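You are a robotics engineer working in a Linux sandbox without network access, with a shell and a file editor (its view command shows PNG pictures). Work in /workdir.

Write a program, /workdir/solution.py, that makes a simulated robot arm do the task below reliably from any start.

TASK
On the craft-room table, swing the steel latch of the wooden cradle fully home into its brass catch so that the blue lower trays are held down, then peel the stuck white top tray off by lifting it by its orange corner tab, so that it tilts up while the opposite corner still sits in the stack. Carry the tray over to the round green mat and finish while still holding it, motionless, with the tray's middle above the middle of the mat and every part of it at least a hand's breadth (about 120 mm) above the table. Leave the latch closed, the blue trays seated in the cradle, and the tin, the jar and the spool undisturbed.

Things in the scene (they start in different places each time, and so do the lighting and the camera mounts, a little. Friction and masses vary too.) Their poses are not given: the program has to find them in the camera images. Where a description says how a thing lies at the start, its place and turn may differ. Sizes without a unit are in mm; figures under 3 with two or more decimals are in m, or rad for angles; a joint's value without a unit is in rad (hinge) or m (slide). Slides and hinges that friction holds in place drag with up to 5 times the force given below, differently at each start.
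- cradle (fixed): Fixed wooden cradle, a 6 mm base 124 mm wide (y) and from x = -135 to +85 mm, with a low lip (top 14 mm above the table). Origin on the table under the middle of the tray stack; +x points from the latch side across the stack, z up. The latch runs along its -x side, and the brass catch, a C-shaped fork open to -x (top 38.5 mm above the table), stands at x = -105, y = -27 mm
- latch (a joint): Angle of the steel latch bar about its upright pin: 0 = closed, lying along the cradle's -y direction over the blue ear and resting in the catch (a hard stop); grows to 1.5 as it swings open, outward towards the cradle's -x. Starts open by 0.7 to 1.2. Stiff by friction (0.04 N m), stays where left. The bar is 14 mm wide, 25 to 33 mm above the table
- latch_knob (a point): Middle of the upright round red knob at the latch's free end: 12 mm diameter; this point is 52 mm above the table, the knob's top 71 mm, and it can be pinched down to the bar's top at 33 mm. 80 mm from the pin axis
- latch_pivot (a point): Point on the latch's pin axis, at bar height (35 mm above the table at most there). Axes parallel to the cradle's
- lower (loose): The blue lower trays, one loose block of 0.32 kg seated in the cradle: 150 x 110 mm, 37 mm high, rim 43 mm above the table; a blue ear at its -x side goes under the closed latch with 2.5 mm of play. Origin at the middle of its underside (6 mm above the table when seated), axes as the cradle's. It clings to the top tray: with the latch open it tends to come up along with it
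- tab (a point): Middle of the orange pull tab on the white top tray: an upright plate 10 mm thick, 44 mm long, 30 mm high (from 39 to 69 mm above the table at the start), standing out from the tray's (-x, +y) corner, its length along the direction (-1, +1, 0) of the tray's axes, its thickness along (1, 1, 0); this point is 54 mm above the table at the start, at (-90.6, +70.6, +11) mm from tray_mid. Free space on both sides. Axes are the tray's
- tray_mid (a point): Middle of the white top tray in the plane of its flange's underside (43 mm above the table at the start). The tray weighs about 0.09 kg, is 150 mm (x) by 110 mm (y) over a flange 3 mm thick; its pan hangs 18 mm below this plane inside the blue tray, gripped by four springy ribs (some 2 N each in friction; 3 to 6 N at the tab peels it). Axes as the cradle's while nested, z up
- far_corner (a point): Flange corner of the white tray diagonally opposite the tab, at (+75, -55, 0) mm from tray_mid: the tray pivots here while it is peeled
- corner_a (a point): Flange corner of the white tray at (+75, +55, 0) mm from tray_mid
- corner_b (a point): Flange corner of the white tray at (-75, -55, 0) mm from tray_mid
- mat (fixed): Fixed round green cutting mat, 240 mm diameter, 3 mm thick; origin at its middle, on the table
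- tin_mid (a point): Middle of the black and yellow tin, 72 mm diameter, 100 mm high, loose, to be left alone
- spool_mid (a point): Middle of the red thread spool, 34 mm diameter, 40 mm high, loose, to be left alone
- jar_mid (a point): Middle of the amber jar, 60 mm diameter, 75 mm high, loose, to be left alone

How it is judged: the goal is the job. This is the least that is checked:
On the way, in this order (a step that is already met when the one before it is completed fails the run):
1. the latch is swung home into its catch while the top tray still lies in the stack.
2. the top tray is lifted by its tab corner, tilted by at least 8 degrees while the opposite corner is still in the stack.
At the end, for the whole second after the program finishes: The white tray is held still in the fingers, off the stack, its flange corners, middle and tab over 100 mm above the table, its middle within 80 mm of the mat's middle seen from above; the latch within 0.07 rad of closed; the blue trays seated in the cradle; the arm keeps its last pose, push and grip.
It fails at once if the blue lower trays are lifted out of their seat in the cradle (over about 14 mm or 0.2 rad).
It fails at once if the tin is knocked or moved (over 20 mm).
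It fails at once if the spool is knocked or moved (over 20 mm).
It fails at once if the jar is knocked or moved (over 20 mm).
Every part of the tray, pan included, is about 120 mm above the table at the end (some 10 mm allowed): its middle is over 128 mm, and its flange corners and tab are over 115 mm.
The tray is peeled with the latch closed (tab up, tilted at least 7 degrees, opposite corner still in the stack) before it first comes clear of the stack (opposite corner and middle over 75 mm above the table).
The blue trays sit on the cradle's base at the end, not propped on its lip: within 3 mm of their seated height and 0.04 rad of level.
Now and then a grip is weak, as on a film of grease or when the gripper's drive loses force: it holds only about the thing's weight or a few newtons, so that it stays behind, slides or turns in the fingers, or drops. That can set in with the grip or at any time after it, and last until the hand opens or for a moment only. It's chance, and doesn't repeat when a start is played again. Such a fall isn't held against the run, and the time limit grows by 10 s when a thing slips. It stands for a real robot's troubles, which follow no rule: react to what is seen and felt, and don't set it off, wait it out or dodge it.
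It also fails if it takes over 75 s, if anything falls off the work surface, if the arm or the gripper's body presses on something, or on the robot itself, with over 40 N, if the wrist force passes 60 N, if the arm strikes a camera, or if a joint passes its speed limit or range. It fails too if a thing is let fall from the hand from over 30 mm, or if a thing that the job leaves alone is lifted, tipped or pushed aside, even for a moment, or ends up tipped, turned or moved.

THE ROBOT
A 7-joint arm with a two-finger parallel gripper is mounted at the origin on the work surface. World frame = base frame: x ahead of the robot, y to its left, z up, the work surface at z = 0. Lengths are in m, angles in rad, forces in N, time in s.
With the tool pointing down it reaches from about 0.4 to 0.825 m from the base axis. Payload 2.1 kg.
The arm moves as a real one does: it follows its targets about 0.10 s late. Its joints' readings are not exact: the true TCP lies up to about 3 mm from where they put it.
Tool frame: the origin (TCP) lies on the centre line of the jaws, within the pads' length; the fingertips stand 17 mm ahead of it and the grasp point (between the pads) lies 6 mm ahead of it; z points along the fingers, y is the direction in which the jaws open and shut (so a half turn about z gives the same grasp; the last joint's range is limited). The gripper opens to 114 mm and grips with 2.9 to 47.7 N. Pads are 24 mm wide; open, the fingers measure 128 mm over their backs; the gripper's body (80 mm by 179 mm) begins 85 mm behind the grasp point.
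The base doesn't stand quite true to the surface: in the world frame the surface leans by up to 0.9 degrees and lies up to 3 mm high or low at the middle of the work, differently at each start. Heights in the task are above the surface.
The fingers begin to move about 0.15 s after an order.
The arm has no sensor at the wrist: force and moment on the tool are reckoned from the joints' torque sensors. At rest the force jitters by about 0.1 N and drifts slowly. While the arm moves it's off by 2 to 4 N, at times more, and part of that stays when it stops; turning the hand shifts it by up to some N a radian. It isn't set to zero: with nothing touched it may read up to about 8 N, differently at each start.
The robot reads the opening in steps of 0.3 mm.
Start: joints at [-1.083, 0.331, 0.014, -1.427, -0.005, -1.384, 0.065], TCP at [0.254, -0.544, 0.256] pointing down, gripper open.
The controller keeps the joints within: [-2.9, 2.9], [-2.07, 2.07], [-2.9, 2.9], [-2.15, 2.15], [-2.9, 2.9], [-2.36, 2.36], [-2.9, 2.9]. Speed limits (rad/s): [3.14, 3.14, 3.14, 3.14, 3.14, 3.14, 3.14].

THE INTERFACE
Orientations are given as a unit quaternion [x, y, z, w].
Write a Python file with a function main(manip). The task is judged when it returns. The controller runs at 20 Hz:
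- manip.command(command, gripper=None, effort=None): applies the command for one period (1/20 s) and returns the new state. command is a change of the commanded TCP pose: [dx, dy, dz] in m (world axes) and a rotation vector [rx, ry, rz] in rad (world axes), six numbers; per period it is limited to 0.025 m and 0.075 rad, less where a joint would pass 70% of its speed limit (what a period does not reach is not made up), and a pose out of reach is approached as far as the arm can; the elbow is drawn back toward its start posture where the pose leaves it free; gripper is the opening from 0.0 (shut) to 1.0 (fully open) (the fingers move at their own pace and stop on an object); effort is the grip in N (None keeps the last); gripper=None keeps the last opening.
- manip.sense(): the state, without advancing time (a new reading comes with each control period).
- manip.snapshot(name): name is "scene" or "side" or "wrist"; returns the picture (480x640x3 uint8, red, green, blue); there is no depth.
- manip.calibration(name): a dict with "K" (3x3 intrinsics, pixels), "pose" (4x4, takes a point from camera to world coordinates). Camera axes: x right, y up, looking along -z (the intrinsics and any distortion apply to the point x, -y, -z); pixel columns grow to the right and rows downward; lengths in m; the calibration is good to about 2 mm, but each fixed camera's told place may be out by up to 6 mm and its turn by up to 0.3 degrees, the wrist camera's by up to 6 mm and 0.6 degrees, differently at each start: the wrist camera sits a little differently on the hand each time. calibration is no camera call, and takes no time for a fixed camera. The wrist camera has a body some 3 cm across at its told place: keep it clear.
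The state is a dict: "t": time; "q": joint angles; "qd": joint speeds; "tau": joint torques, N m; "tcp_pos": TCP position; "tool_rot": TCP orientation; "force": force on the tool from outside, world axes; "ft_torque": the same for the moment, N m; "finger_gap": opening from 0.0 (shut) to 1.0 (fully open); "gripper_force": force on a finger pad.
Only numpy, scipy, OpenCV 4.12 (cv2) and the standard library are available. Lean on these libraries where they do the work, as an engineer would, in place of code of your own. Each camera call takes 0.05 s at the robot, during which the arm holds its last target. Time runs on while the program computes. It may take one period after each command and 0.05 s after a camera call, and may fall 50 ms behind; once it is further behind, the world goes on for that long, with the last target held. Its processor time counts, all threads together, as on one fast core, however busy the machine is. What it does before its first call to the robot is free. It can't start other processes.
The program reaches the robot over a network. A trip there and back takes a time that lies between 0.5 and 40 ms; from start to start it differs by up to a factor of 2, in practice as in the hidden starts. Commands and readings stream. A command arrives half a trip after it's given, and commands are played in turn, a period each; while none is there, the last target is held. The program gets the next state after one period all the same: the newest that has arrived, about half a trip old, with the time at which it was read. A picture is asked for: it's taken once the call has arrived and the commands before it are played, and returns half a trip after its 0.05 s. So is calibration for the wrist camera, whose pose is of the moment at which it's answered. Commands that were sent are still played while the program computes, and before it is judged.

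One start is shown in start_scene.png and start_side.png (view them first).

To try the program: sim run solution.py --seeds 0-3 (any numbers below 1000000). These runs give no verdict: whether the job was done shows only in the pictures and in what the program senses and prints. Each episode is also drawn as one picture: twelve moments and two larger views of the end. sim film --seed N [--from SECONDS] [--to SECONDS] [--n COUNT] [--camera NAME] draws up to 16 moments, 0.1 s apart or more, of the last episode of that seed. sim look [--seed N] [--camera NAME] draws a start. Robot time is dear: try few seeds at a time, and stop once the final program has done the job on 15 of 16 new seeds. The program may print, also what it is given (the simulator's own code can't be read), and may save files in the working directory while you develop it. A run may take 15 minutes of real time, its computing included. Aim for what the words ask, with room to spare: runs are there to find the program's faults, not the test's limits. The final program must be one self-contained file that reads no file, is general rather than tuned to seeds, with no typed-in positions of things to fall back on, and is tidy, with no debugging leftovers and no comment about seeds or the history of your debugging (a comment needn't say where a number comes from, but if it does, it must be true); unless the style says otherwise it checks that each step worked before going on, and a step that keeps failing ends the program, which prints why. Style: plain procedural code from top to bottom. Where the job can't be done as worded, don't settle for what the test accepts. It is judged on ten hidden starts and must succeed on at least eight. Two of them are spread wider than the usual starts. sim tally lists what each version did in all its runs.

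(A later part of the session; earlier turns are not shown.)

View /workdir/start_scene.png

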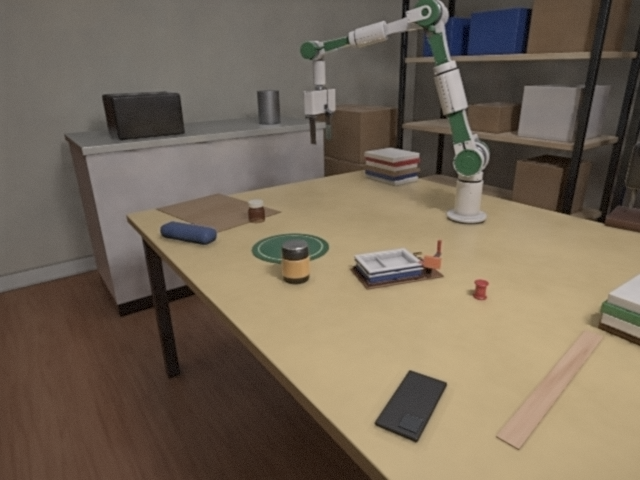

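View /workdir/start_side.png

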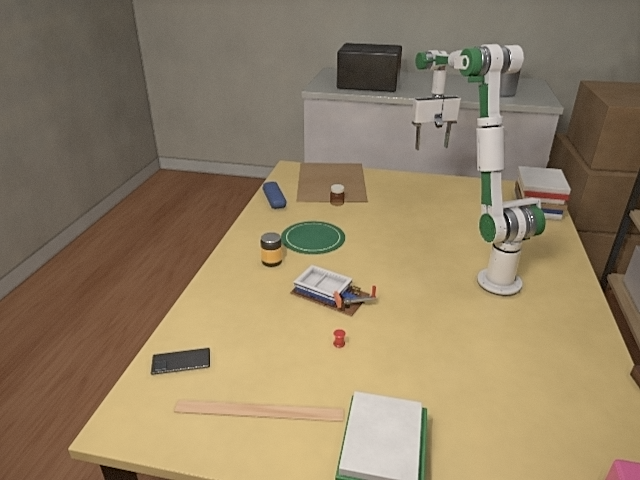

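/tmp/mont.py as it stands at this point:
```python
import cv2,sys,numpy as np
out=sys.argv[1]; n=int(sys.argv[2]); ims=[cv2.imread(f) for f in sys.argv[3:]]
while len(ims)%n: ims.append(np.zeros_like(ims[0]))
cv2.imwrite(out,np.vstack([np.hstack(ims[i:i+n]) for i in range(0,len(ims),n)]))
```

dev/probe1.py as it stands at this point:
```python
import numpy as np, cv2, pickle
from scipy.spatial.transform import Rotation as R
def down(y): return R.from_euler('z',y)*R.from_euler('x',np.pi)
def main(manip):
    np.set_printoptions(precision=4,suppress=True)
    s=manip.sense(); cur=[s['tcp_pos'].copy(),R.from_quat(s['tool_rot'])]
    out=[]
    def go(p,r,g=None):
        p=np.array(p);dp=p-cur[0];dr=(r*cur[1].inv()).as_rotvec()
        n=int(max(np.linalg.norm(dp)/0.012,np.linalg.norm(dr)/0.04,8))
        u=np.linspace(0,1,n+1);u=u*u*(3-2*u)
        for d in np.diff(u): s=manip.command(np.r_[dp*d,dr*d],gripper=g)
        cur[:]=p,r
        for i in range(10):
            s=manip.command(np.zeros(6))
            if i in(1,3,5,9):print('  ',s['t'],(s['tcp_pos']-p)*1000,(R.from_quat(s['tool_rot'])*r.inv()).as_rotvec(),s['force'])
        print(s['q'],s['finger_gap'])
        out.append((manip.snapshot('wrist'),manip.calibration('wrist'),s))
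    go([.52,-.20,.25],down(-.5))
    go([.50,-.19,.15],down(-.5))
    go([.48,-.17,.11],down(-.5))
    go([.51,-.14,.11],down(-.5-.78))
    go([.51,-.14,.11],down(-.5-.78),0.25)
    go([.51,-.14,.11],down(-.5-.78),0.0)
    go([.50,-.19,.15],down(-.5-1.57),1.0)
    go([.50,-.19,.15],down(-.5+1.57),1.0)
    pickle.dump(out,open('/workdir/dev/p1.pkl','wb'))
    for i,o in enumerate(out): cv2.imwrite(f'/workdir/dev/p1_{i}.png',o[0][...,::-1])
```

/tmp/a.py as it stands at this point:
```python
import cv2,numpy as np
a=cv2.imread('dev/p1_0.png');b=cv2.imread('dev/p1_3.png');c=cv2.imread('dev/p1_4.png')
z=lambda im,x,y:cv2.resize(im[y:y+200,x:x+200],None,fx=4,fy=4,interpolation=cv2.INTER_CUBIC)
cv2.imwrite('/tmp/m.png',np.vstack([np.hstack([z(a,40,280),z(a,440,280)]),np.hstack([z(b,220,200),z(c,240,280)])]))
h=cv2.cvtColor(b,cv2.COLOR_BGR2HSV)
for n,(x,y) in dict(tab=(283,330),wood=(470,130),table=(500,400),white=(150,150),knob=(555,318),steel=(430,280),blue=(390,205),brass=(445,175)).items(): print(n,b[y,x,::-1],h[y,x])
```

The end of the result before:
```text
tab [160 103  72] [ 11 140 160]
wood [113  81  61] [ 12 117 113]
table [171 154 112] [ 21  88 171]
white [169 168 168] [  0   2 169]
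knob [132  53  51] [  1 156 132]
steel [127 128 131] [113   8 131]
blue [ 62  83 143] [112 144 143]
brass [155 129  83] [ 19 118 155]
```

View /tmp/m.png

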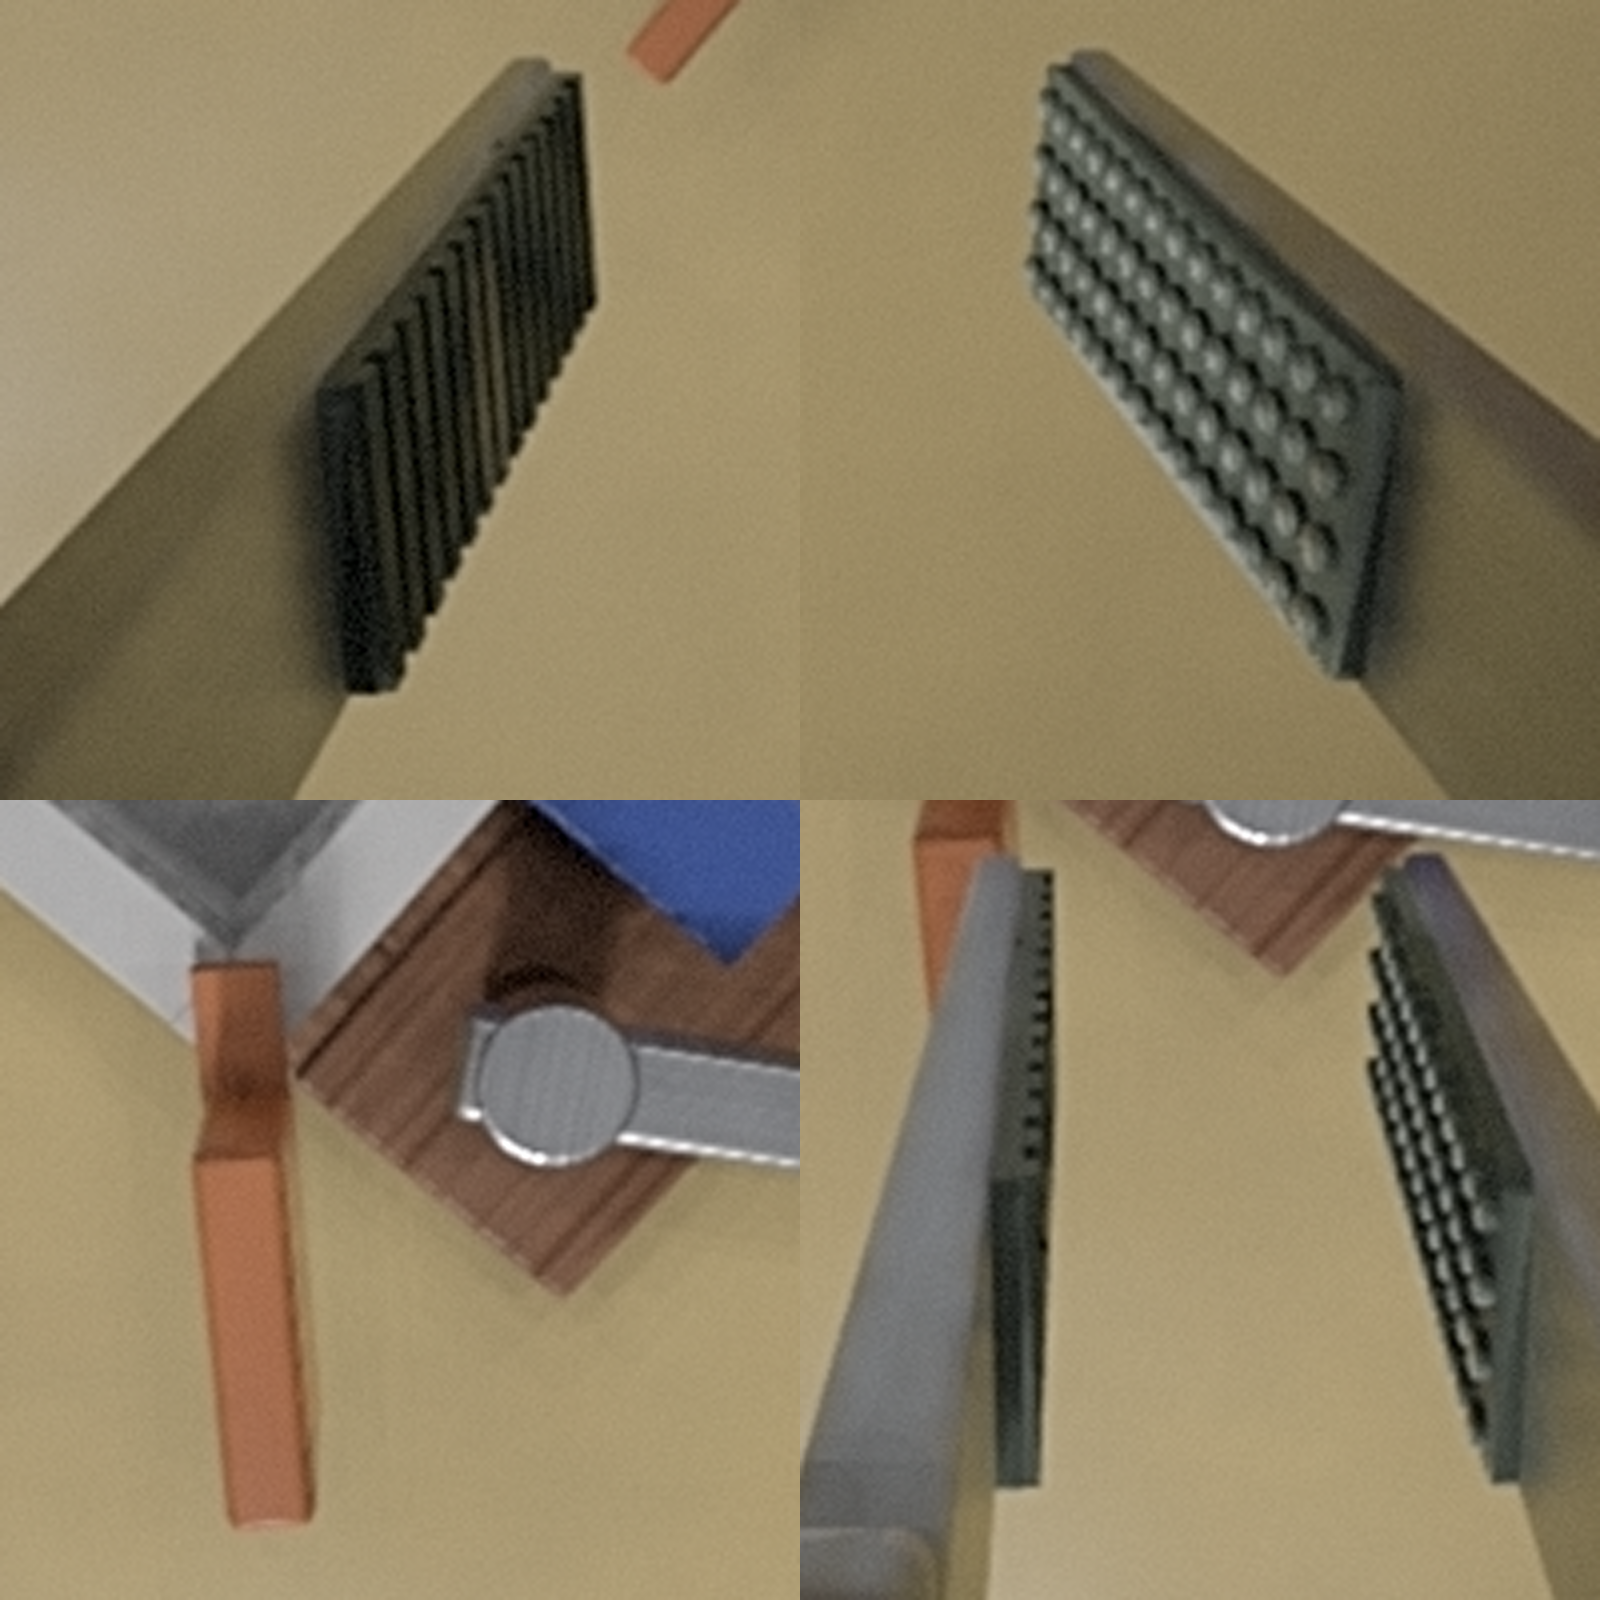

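```bash
cd /workdir; cat > dev/fit0.py <<'E'
import pickle,cv2,numpy as np,itertools
from scipy.spatial.transform import Rotation as Rot
from scipy.optimize import least_squares
np.set_printoptions(precision=4,suppress=True,linewidth=150)
def pose(p=(0,0,0),r=(0,0,0)):
    T=np.eye(4);T[:3,:3]=Rot.from_rotvec(r).as_matrix();T[:3,3]=p;return T
def ap(T,P): return P@T[:3,:3].T+T[:3,3]
inv=np.linalg.inv
def box(lo,hi): return np.array(list(itertools.product(*zip(lo,hi))),float)
FL=box((-.075,-.055,0),(.075,.055,.003))
TAB=ap(pose((-.0906,.0706,.011),(0,0,-np.pi/4)),box((-.022,-.005,-.015),(.022,.005,.015)))
def proj(K,P): return (P[...,:2]/P[...,2:])*K[0,0]+K[:2,2]
def maps(im):
    f=im.astype('f4')+4;r,g,b=cv2.split(f);mx=f.max(2);mn=f.min(2);s=1-mn/mx
    ramp=lambda x,a,b:np.clip((x-a)/(b-a),0,1)
    return dict(white=ramp(s,.25,.1)*ramp(mx,50,80),orange=ramp(r/g,1.2,1.45)*ramp(g/b,1.05,1.2),pad=ramp(r/g,1.08,1.02),red=ramp(r/g,1.6,2.0))
def edges(im,m,K,T,C,reach,pairs=None):
    uv=proj(K,ap(T,C))
    h=cv2.convexHull(uv.astype('f4'),returnPoints=False).ravel();P=[];N=[]
    for i,j in zip(h,np.roll(h,-1)):
        if pairs and not pairs(C[i],C[j]):continue
        d=uv[j]-uv[i];L=np.linalg.norm(d);n=int(L/5)
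        if n<2: continue
        nn=np.array([d[1],-d[0]])/L
        if nn@(uv[i]-uv.mean(0))<0: nn=-nn
        t=(np.arange(n)+.5)/n;P.append(C[i]+t[:,None]*(C[j]-C[i]));N.append(np.tile(nn,(n,1)))
    P=np.vstack(P);N=np.vstack(N);u=proj(K,ap(T,P))
    s=np.arange(-reach-3,reach+3.01,.5);g=(u[:,None]+s[None,:,None]*N[:,None]).astype('f4')
    ok=((g>0)&(g<[639,479])).all((1,2))
    c=cv2.remap(im.astype('f4'),g,None,cv2.INTER_LINEAR);k=cv2.remap(m,g,None,cv2.INTER_LINEAR)
    grad=np.linalg.norm(c[:,8:-4]-c[:,4:-8],axis=2);gate=np.clip(k[:,:-12]-k[:,12:],0,1)
    sc=grad*gate;i=sc.argmax(1);a=np.arange(len(i));ok&=(gate[a,i]>.4)&(grad[a,i]>12)
    w=sc*(abs(np.arange(sc.shape[1])-i[:,None])<=3);o=(w*s[6:-6]).sum(1)/(w.sum(1)+1e-9)
    return P[ok],N[ok],(u+o[:,None]*N)[ok]
D=pickle.load(open('dev/p1.pkl','rb'))
V=[]
for im,c,s in D:
    H=np.eye(4);H[:3,:3]=Rot.from_quat(s['tool_rot']).as_matrix();H[:3,3]=s['tcp_pos']
    X=inv(H)@c['pose']@np.diag([1,-1,-1,1]);V.append((im,maps(im),c['K'],H,X,s['finger_gap']));print(X[:3,3],Rot.from_matrix(X[:3,:3]).as_rotvec())
X0=V[1][4]
def run(ids,pads):
  T0=pose((.5605,-.222,.043),(0,0,-.44));x=np.zeros(12)
  for reach in(25,12,5,3,3):
    O=[];Q=[]
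    for i in ids:
        im,m,K,H,_,gap=V[i];T=inv(H@X0@pose(x[6:9],x[9:]))@T0@pose(x[:3],x[3:6])
        O.append((i,edges(im,m['white'],K,T,FL,reach)))
        if reach<6:O.append((i,edges(im,m['orange'],K,T,TAB,reach)))
    for i in ids[:1]:
        im,m,K,H,_,gap=V[i]
        for sg in(-1,1):
            C=box((-.012,sg*gap*.057,-.02),(.012,sg*(gap*.057+.003),.017))
            Q.append((i,edges(im,m['pad'],K,inv(X0@pose(x[6:9],x[9:])),C,reach,lambda a,b:abs(a[1])<.058 and abs(b[1])<.058)))
    def res(x,full=False):
        r=[((proj(V[i][2],ap(inv(V[i][3]@X0@pose(x[6:9],x[9:]))@T0@pose(x[:3],x[3:6]),P))-u)*N).sum(1) for i,(P,N,u) in O]
        q=[((proj(V[i][2],ap(inv(X0@pose(x[6:9],x[9:])),P))-u)*N).sum(1) for i,(P,N,u) in Q]
        if full: return r,q
        return np.concatenate(r+(q if pads else [])+[x[6:9]/.003,x[9:]/.005,x[3:5]/.008])
    x=least_squares(res,x,loss='soft_l1',x_scale=.01).x
  T=T0@pose(x[:3],x[3:6]);print(ids,pads,'tray',T[:3,3],Rot.from_matrix(T[:3,:3]).as_rotvec(),'eye',x[6:]*1000)
  r,q=res(x,True);print('  ',[(len(a),round(float(np.median(a)),2),round(float(np.median(abs(a))),2)) for a in r+q if len(a)])
  return T,X0@pose(x[6:9],x[9:])
run([0],1);run([1],1);run([0,3],1);run([1,6,7],1);run([0,1,2,3,6,7],0);T,X=run([0,1,2,3,6,7],1)
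outs=[]
for i in(0,2,3,6,7,4):
    im,m,K,H,_,gap=V[i];o=cv2.resize(im[...,::-1],None,fx=1.5,fy=1.5);W=inv(H@X)@T
    for C,M in[(FL,W),(TAB,W)]+[(box((-.012,sg*gap*.057,-.02),(.012,sg*(gap*.057+.003),.017)),inv(X)) for sg in(-1,1)]:
        cv2.polylines(o,[(cv2.convexHull((proj(K,ap(M,C))*1.5+.25).astype('f4'))*16).astype('i4')],True,(0,255,0),1,cv2.LINE_AA,4)
    outs.append(o)
cv2.imwrite('/tmp/m.png',np.vstack([np.hstack(outs[i:i+2]) for i in(0,2,4)]))
def tri(obs):
    return least_squares(lambda p:np.concatenate([proj(V[i][2],ap(inv(V[i][3]@X)@T,p))-u for i,u in obs]),np.array([-.1,0,0])).x+[0,0,.043]
print('pivot',tri([(2,(270,262)),(3,(359.5,271)),(6,(371,316)),(7,(293,184)),(1,(264,293))]))
print('knob',tri([(2,(374,429)),(4,(555,323)),(6,(515,251)),(7,(160,289)),(1,(350,431))]))
E
python3 dev/fit0.py
```

View /tmp/m.png

```text
[ 0.0723 -0.0063 -0.1619] [-0.1934 -0.1925  1.5623]
[ 0.0721 -0.0062 -0.1616] [-0.1943 -0.1931  1.5623]
[ 0.0721 -0.0062 -0.1619] [-0.194  -0.1928  1.5623]
[ 0.0723 -0.0063 -0.1618] [-0.1935 -0.1924  1.5624]
[ 0.0723 -0.0062 -0.1619] [-0.1934 -0.1925  1.5624]
[ 0.0723 -0.0062 -0.1619] [-0.1934 -0.1925  1.5624]
[ 0.0727 -0.0063 -0.1622] [-0.1929 -0.1928  1.5629]
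[ 0.0723 -0.0061 -0.1619] [-0.1935 -0.1923  1.5625]
[0] 1 tray [ 0.577  -0.2225  0.0433] [-0.0037  0.003  -0.4311] eye [-2.6899 -2.6063  2.9036  2.8854  0.332   9.4328]
   [(145, 0.04, 0.19), (28, 0.62, 0.62), (23, 0.02, 0.15), (24, -0.04, 0.58)]
[1] 1 tray [ 0.5765 -0.2223  0.043 ] [-0.0011  0.0023 -0.4313] eye [-2.5815 -2.2499  2.8986  3.615  -0.4025  8.3701]
   [(134, 0.01, 0.08), (23, 0.18, 0.19), (23, -0.05, 0.18), (24, 0.22, 0.53)]
[0, 3] 1 tray [ 0.5776 -0.2224  0.0434] [-0.0032 -0.0131 -0.4344] eye [-2.1023 -2.2822  2.7568  5.3742 -2.5285  9.7962]
   [(145, -0.02, 0.2), (28, 0.66, 0.66), (144, -0.1, 0.12), (49, 1.18, 1.18), (22, 0.08, 0.16), (24, -0.07, 0.65)]
[1, 6, 7] 1 tray [ 0.5772 -0.2235  0.0431] [-0.0014 -0.0014 -0.4321] eye [-3.5855 -1.119   2.7479 11.8366  5.78   10.8076]
   [(134, -0.08, 0.12), (21, 0.33, 0.33), (164, 0.14, 0.22), (42, 2.16, 2.16), (144, -0.18, 0.28), (36, 0.52, 0.54), (21, -0.32, 0.61), (24, 0.52, 0.6)]
[0, 1, 2, 3, 6, 7] 0 tray [ 0.5774 -0.2235  0.0465] [ 0.0002 -0.0071 -0.4332] eye [-2.7568 -3.3024 -0.7129  1.4662  2.6954  9.7607]
   [(145, -0.04, 0.24), (28, 0.71, 0.71), (134, -0.01, 0.18), (24, 0.49, 0.49), (128, 0.06, 0.15), (48, 0.46, 0.47), (145, -0.09, 0.19), (47, 1.28, 1.34), (164, -0.16, 0.2), (42, 2.14, 2.14), (138, -0.59, 0.62), (35, 0.37, 0.38), (22, 1.25, 1.25), (24, 2.22, 2.22)]
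[0, 1, 2, 3, 6, 7] 1 tray [ 0.5772 -0.2237  0.043 ] [ 0.0005 -0.0068 -0.4362] eye [-2.9884 -3.9112  2.7505  2.3121  3.3424 13.0546]
   [(145, -0.02, 0.22), (28, 0.75, 0.75), (134, 0.02, 0.12), (23, 0.52, 0.52), (127, 0.02, 0.14), (48, 0.47, 0.48), (144, -0.21, 0.37), (46, 1.36, 1.41), (165, -0.06, 0.16), (42, 2.21, 2.21), (140, -0.52, 0.54), (34, 0.36, 0.37), (21, 1.15, 1.15), (24, 0.91, 0.91)]
pivot [-0.1043  0.0338  0.0353]
knob [-0.1725 -0.0081  0.0708]
```

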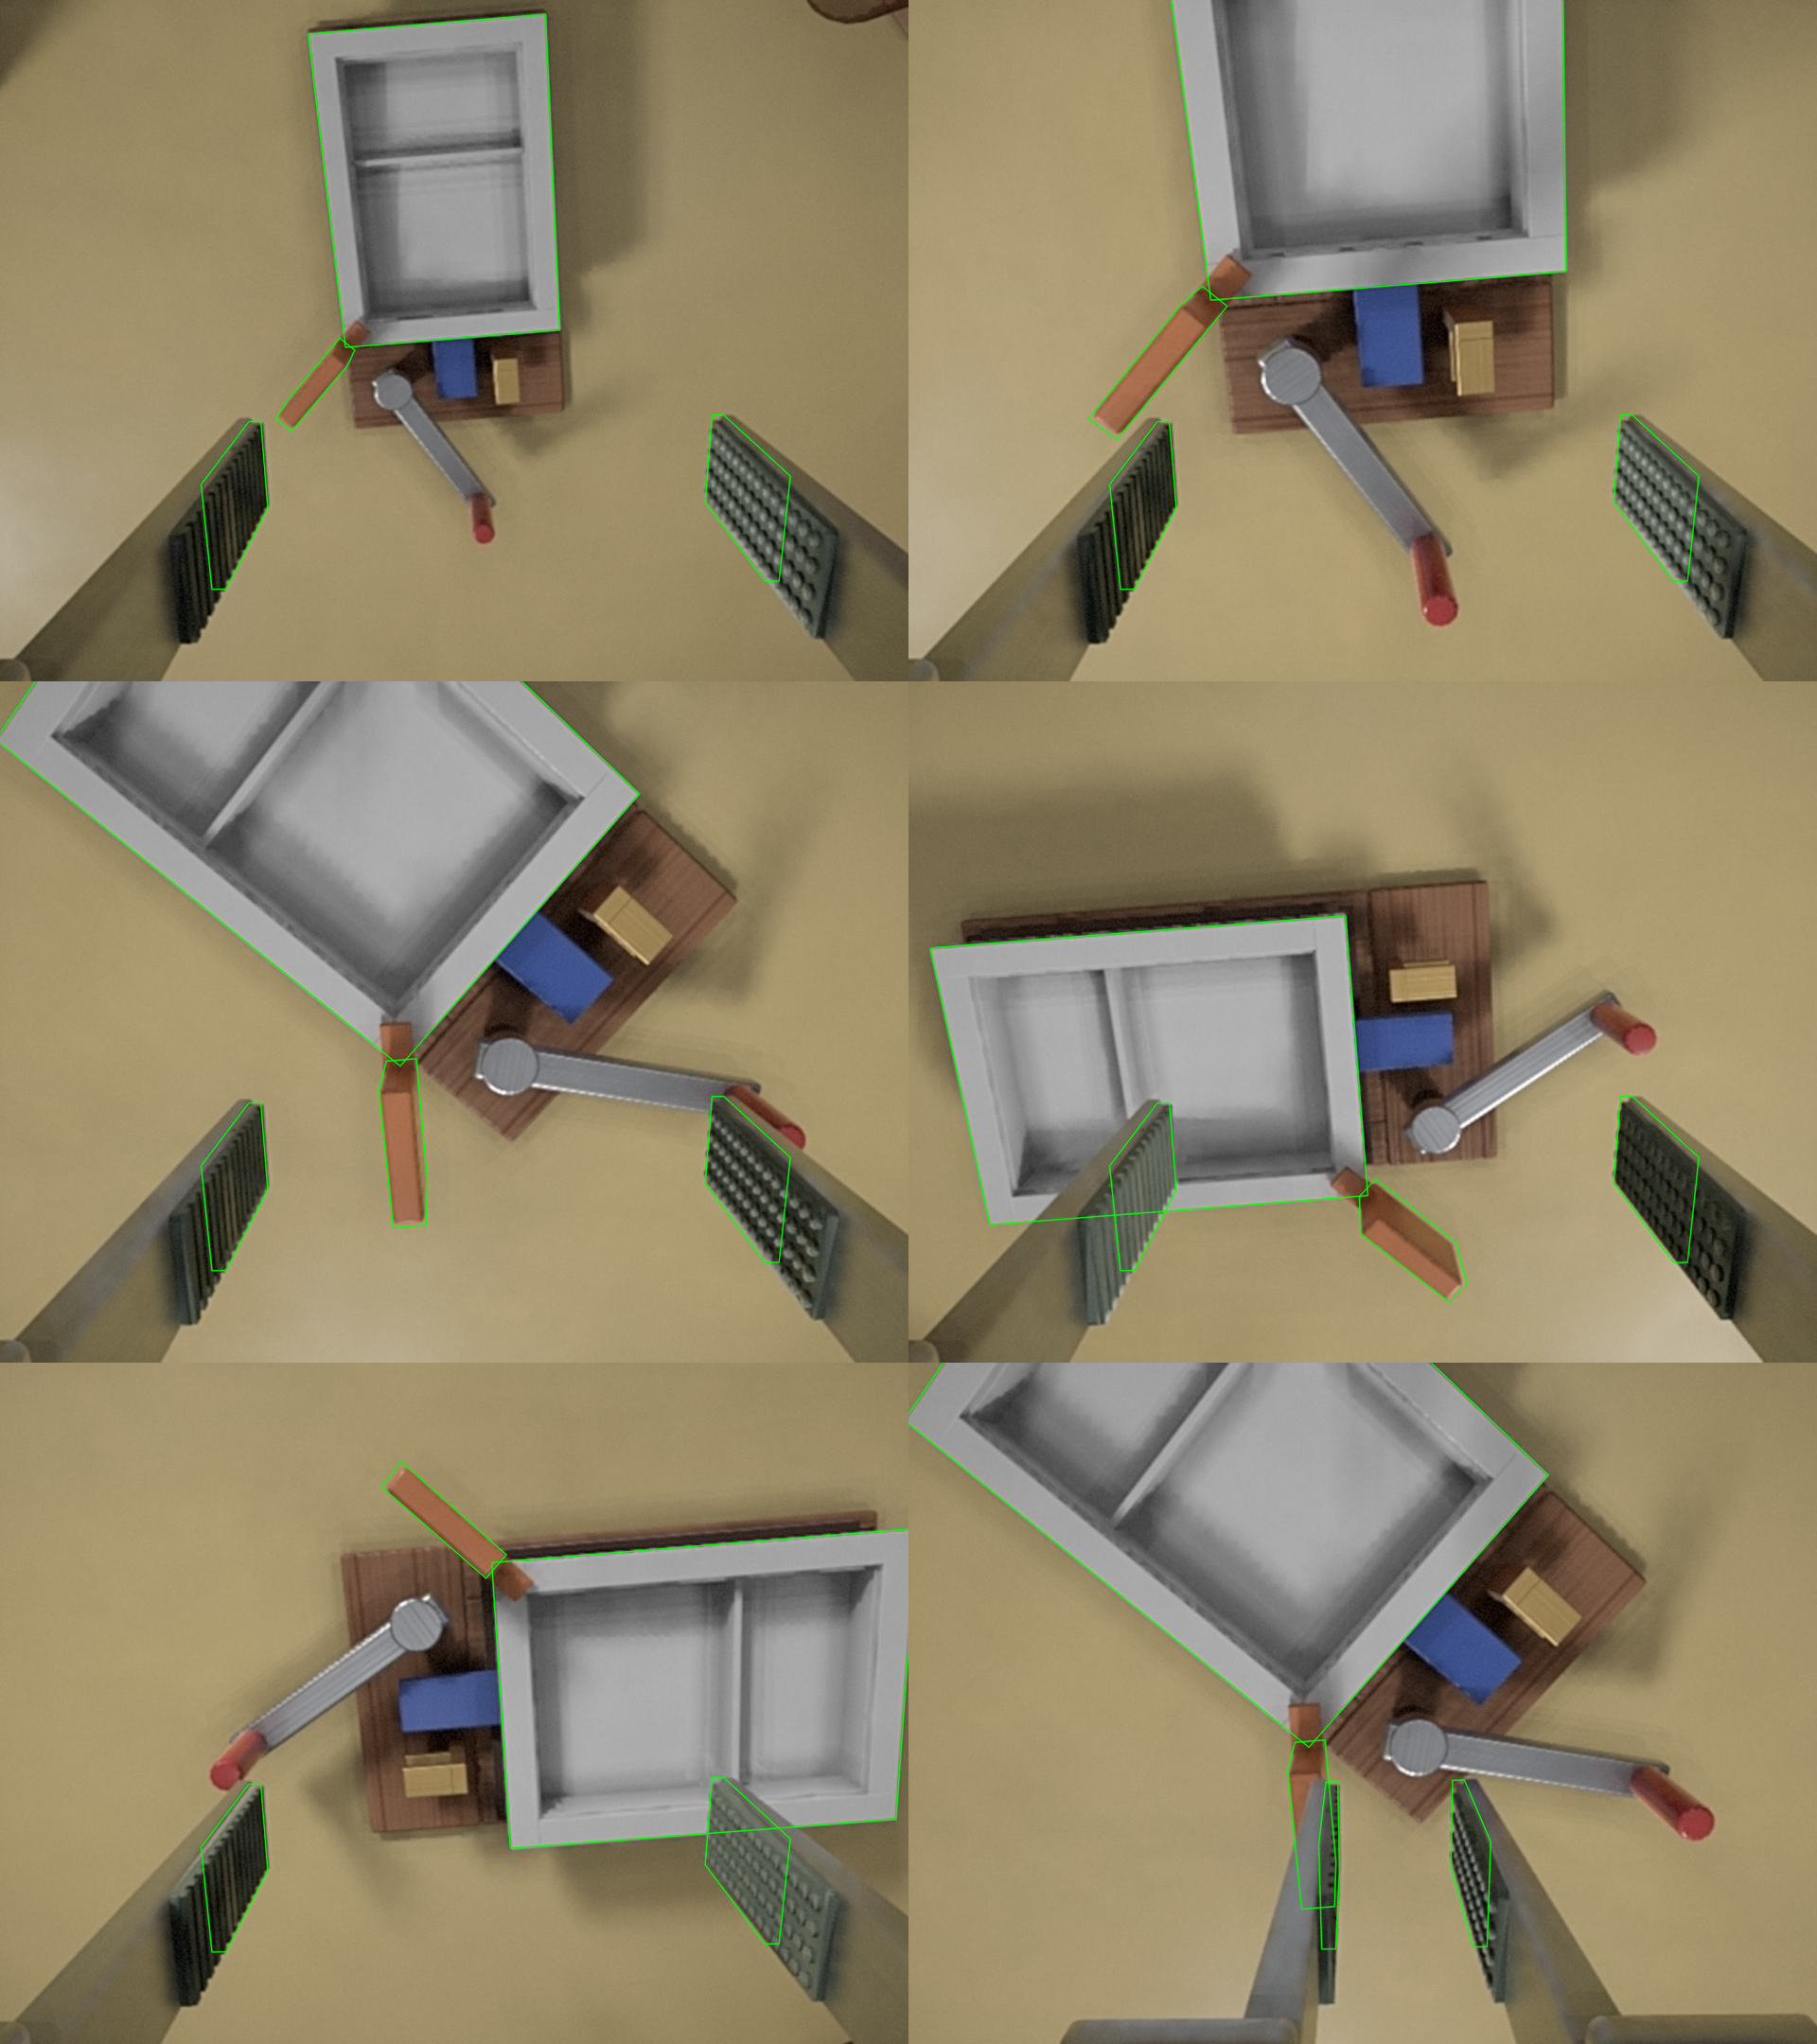

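```bash
cd /workdir; for s in 1 2 3 4 5 6 7 8 9 10 11 12; do sim look --seed $s --camera wrist; done | awk '{print $2}' > /tmp/w.txt; for s in 8 9 10 11 12 13 14 15 16 17 18 19; do sim look --seed $s --camera side; done | awk '{print $2}' > /tmp/s.txt; python3 /tmp/mont.py /tmp/m.png 4 $(cat /tmp/w.txt); python3 /tmp/mont.py /tmp/m2.png 4 $(cat /tmp/s.txt); cat /tmp/w.txt | head -2
```

View /tmp/m.png

View /tmp/m2.png

```text
/workdir/pics/look_11.png
/workdir/pics/look_12.png
```

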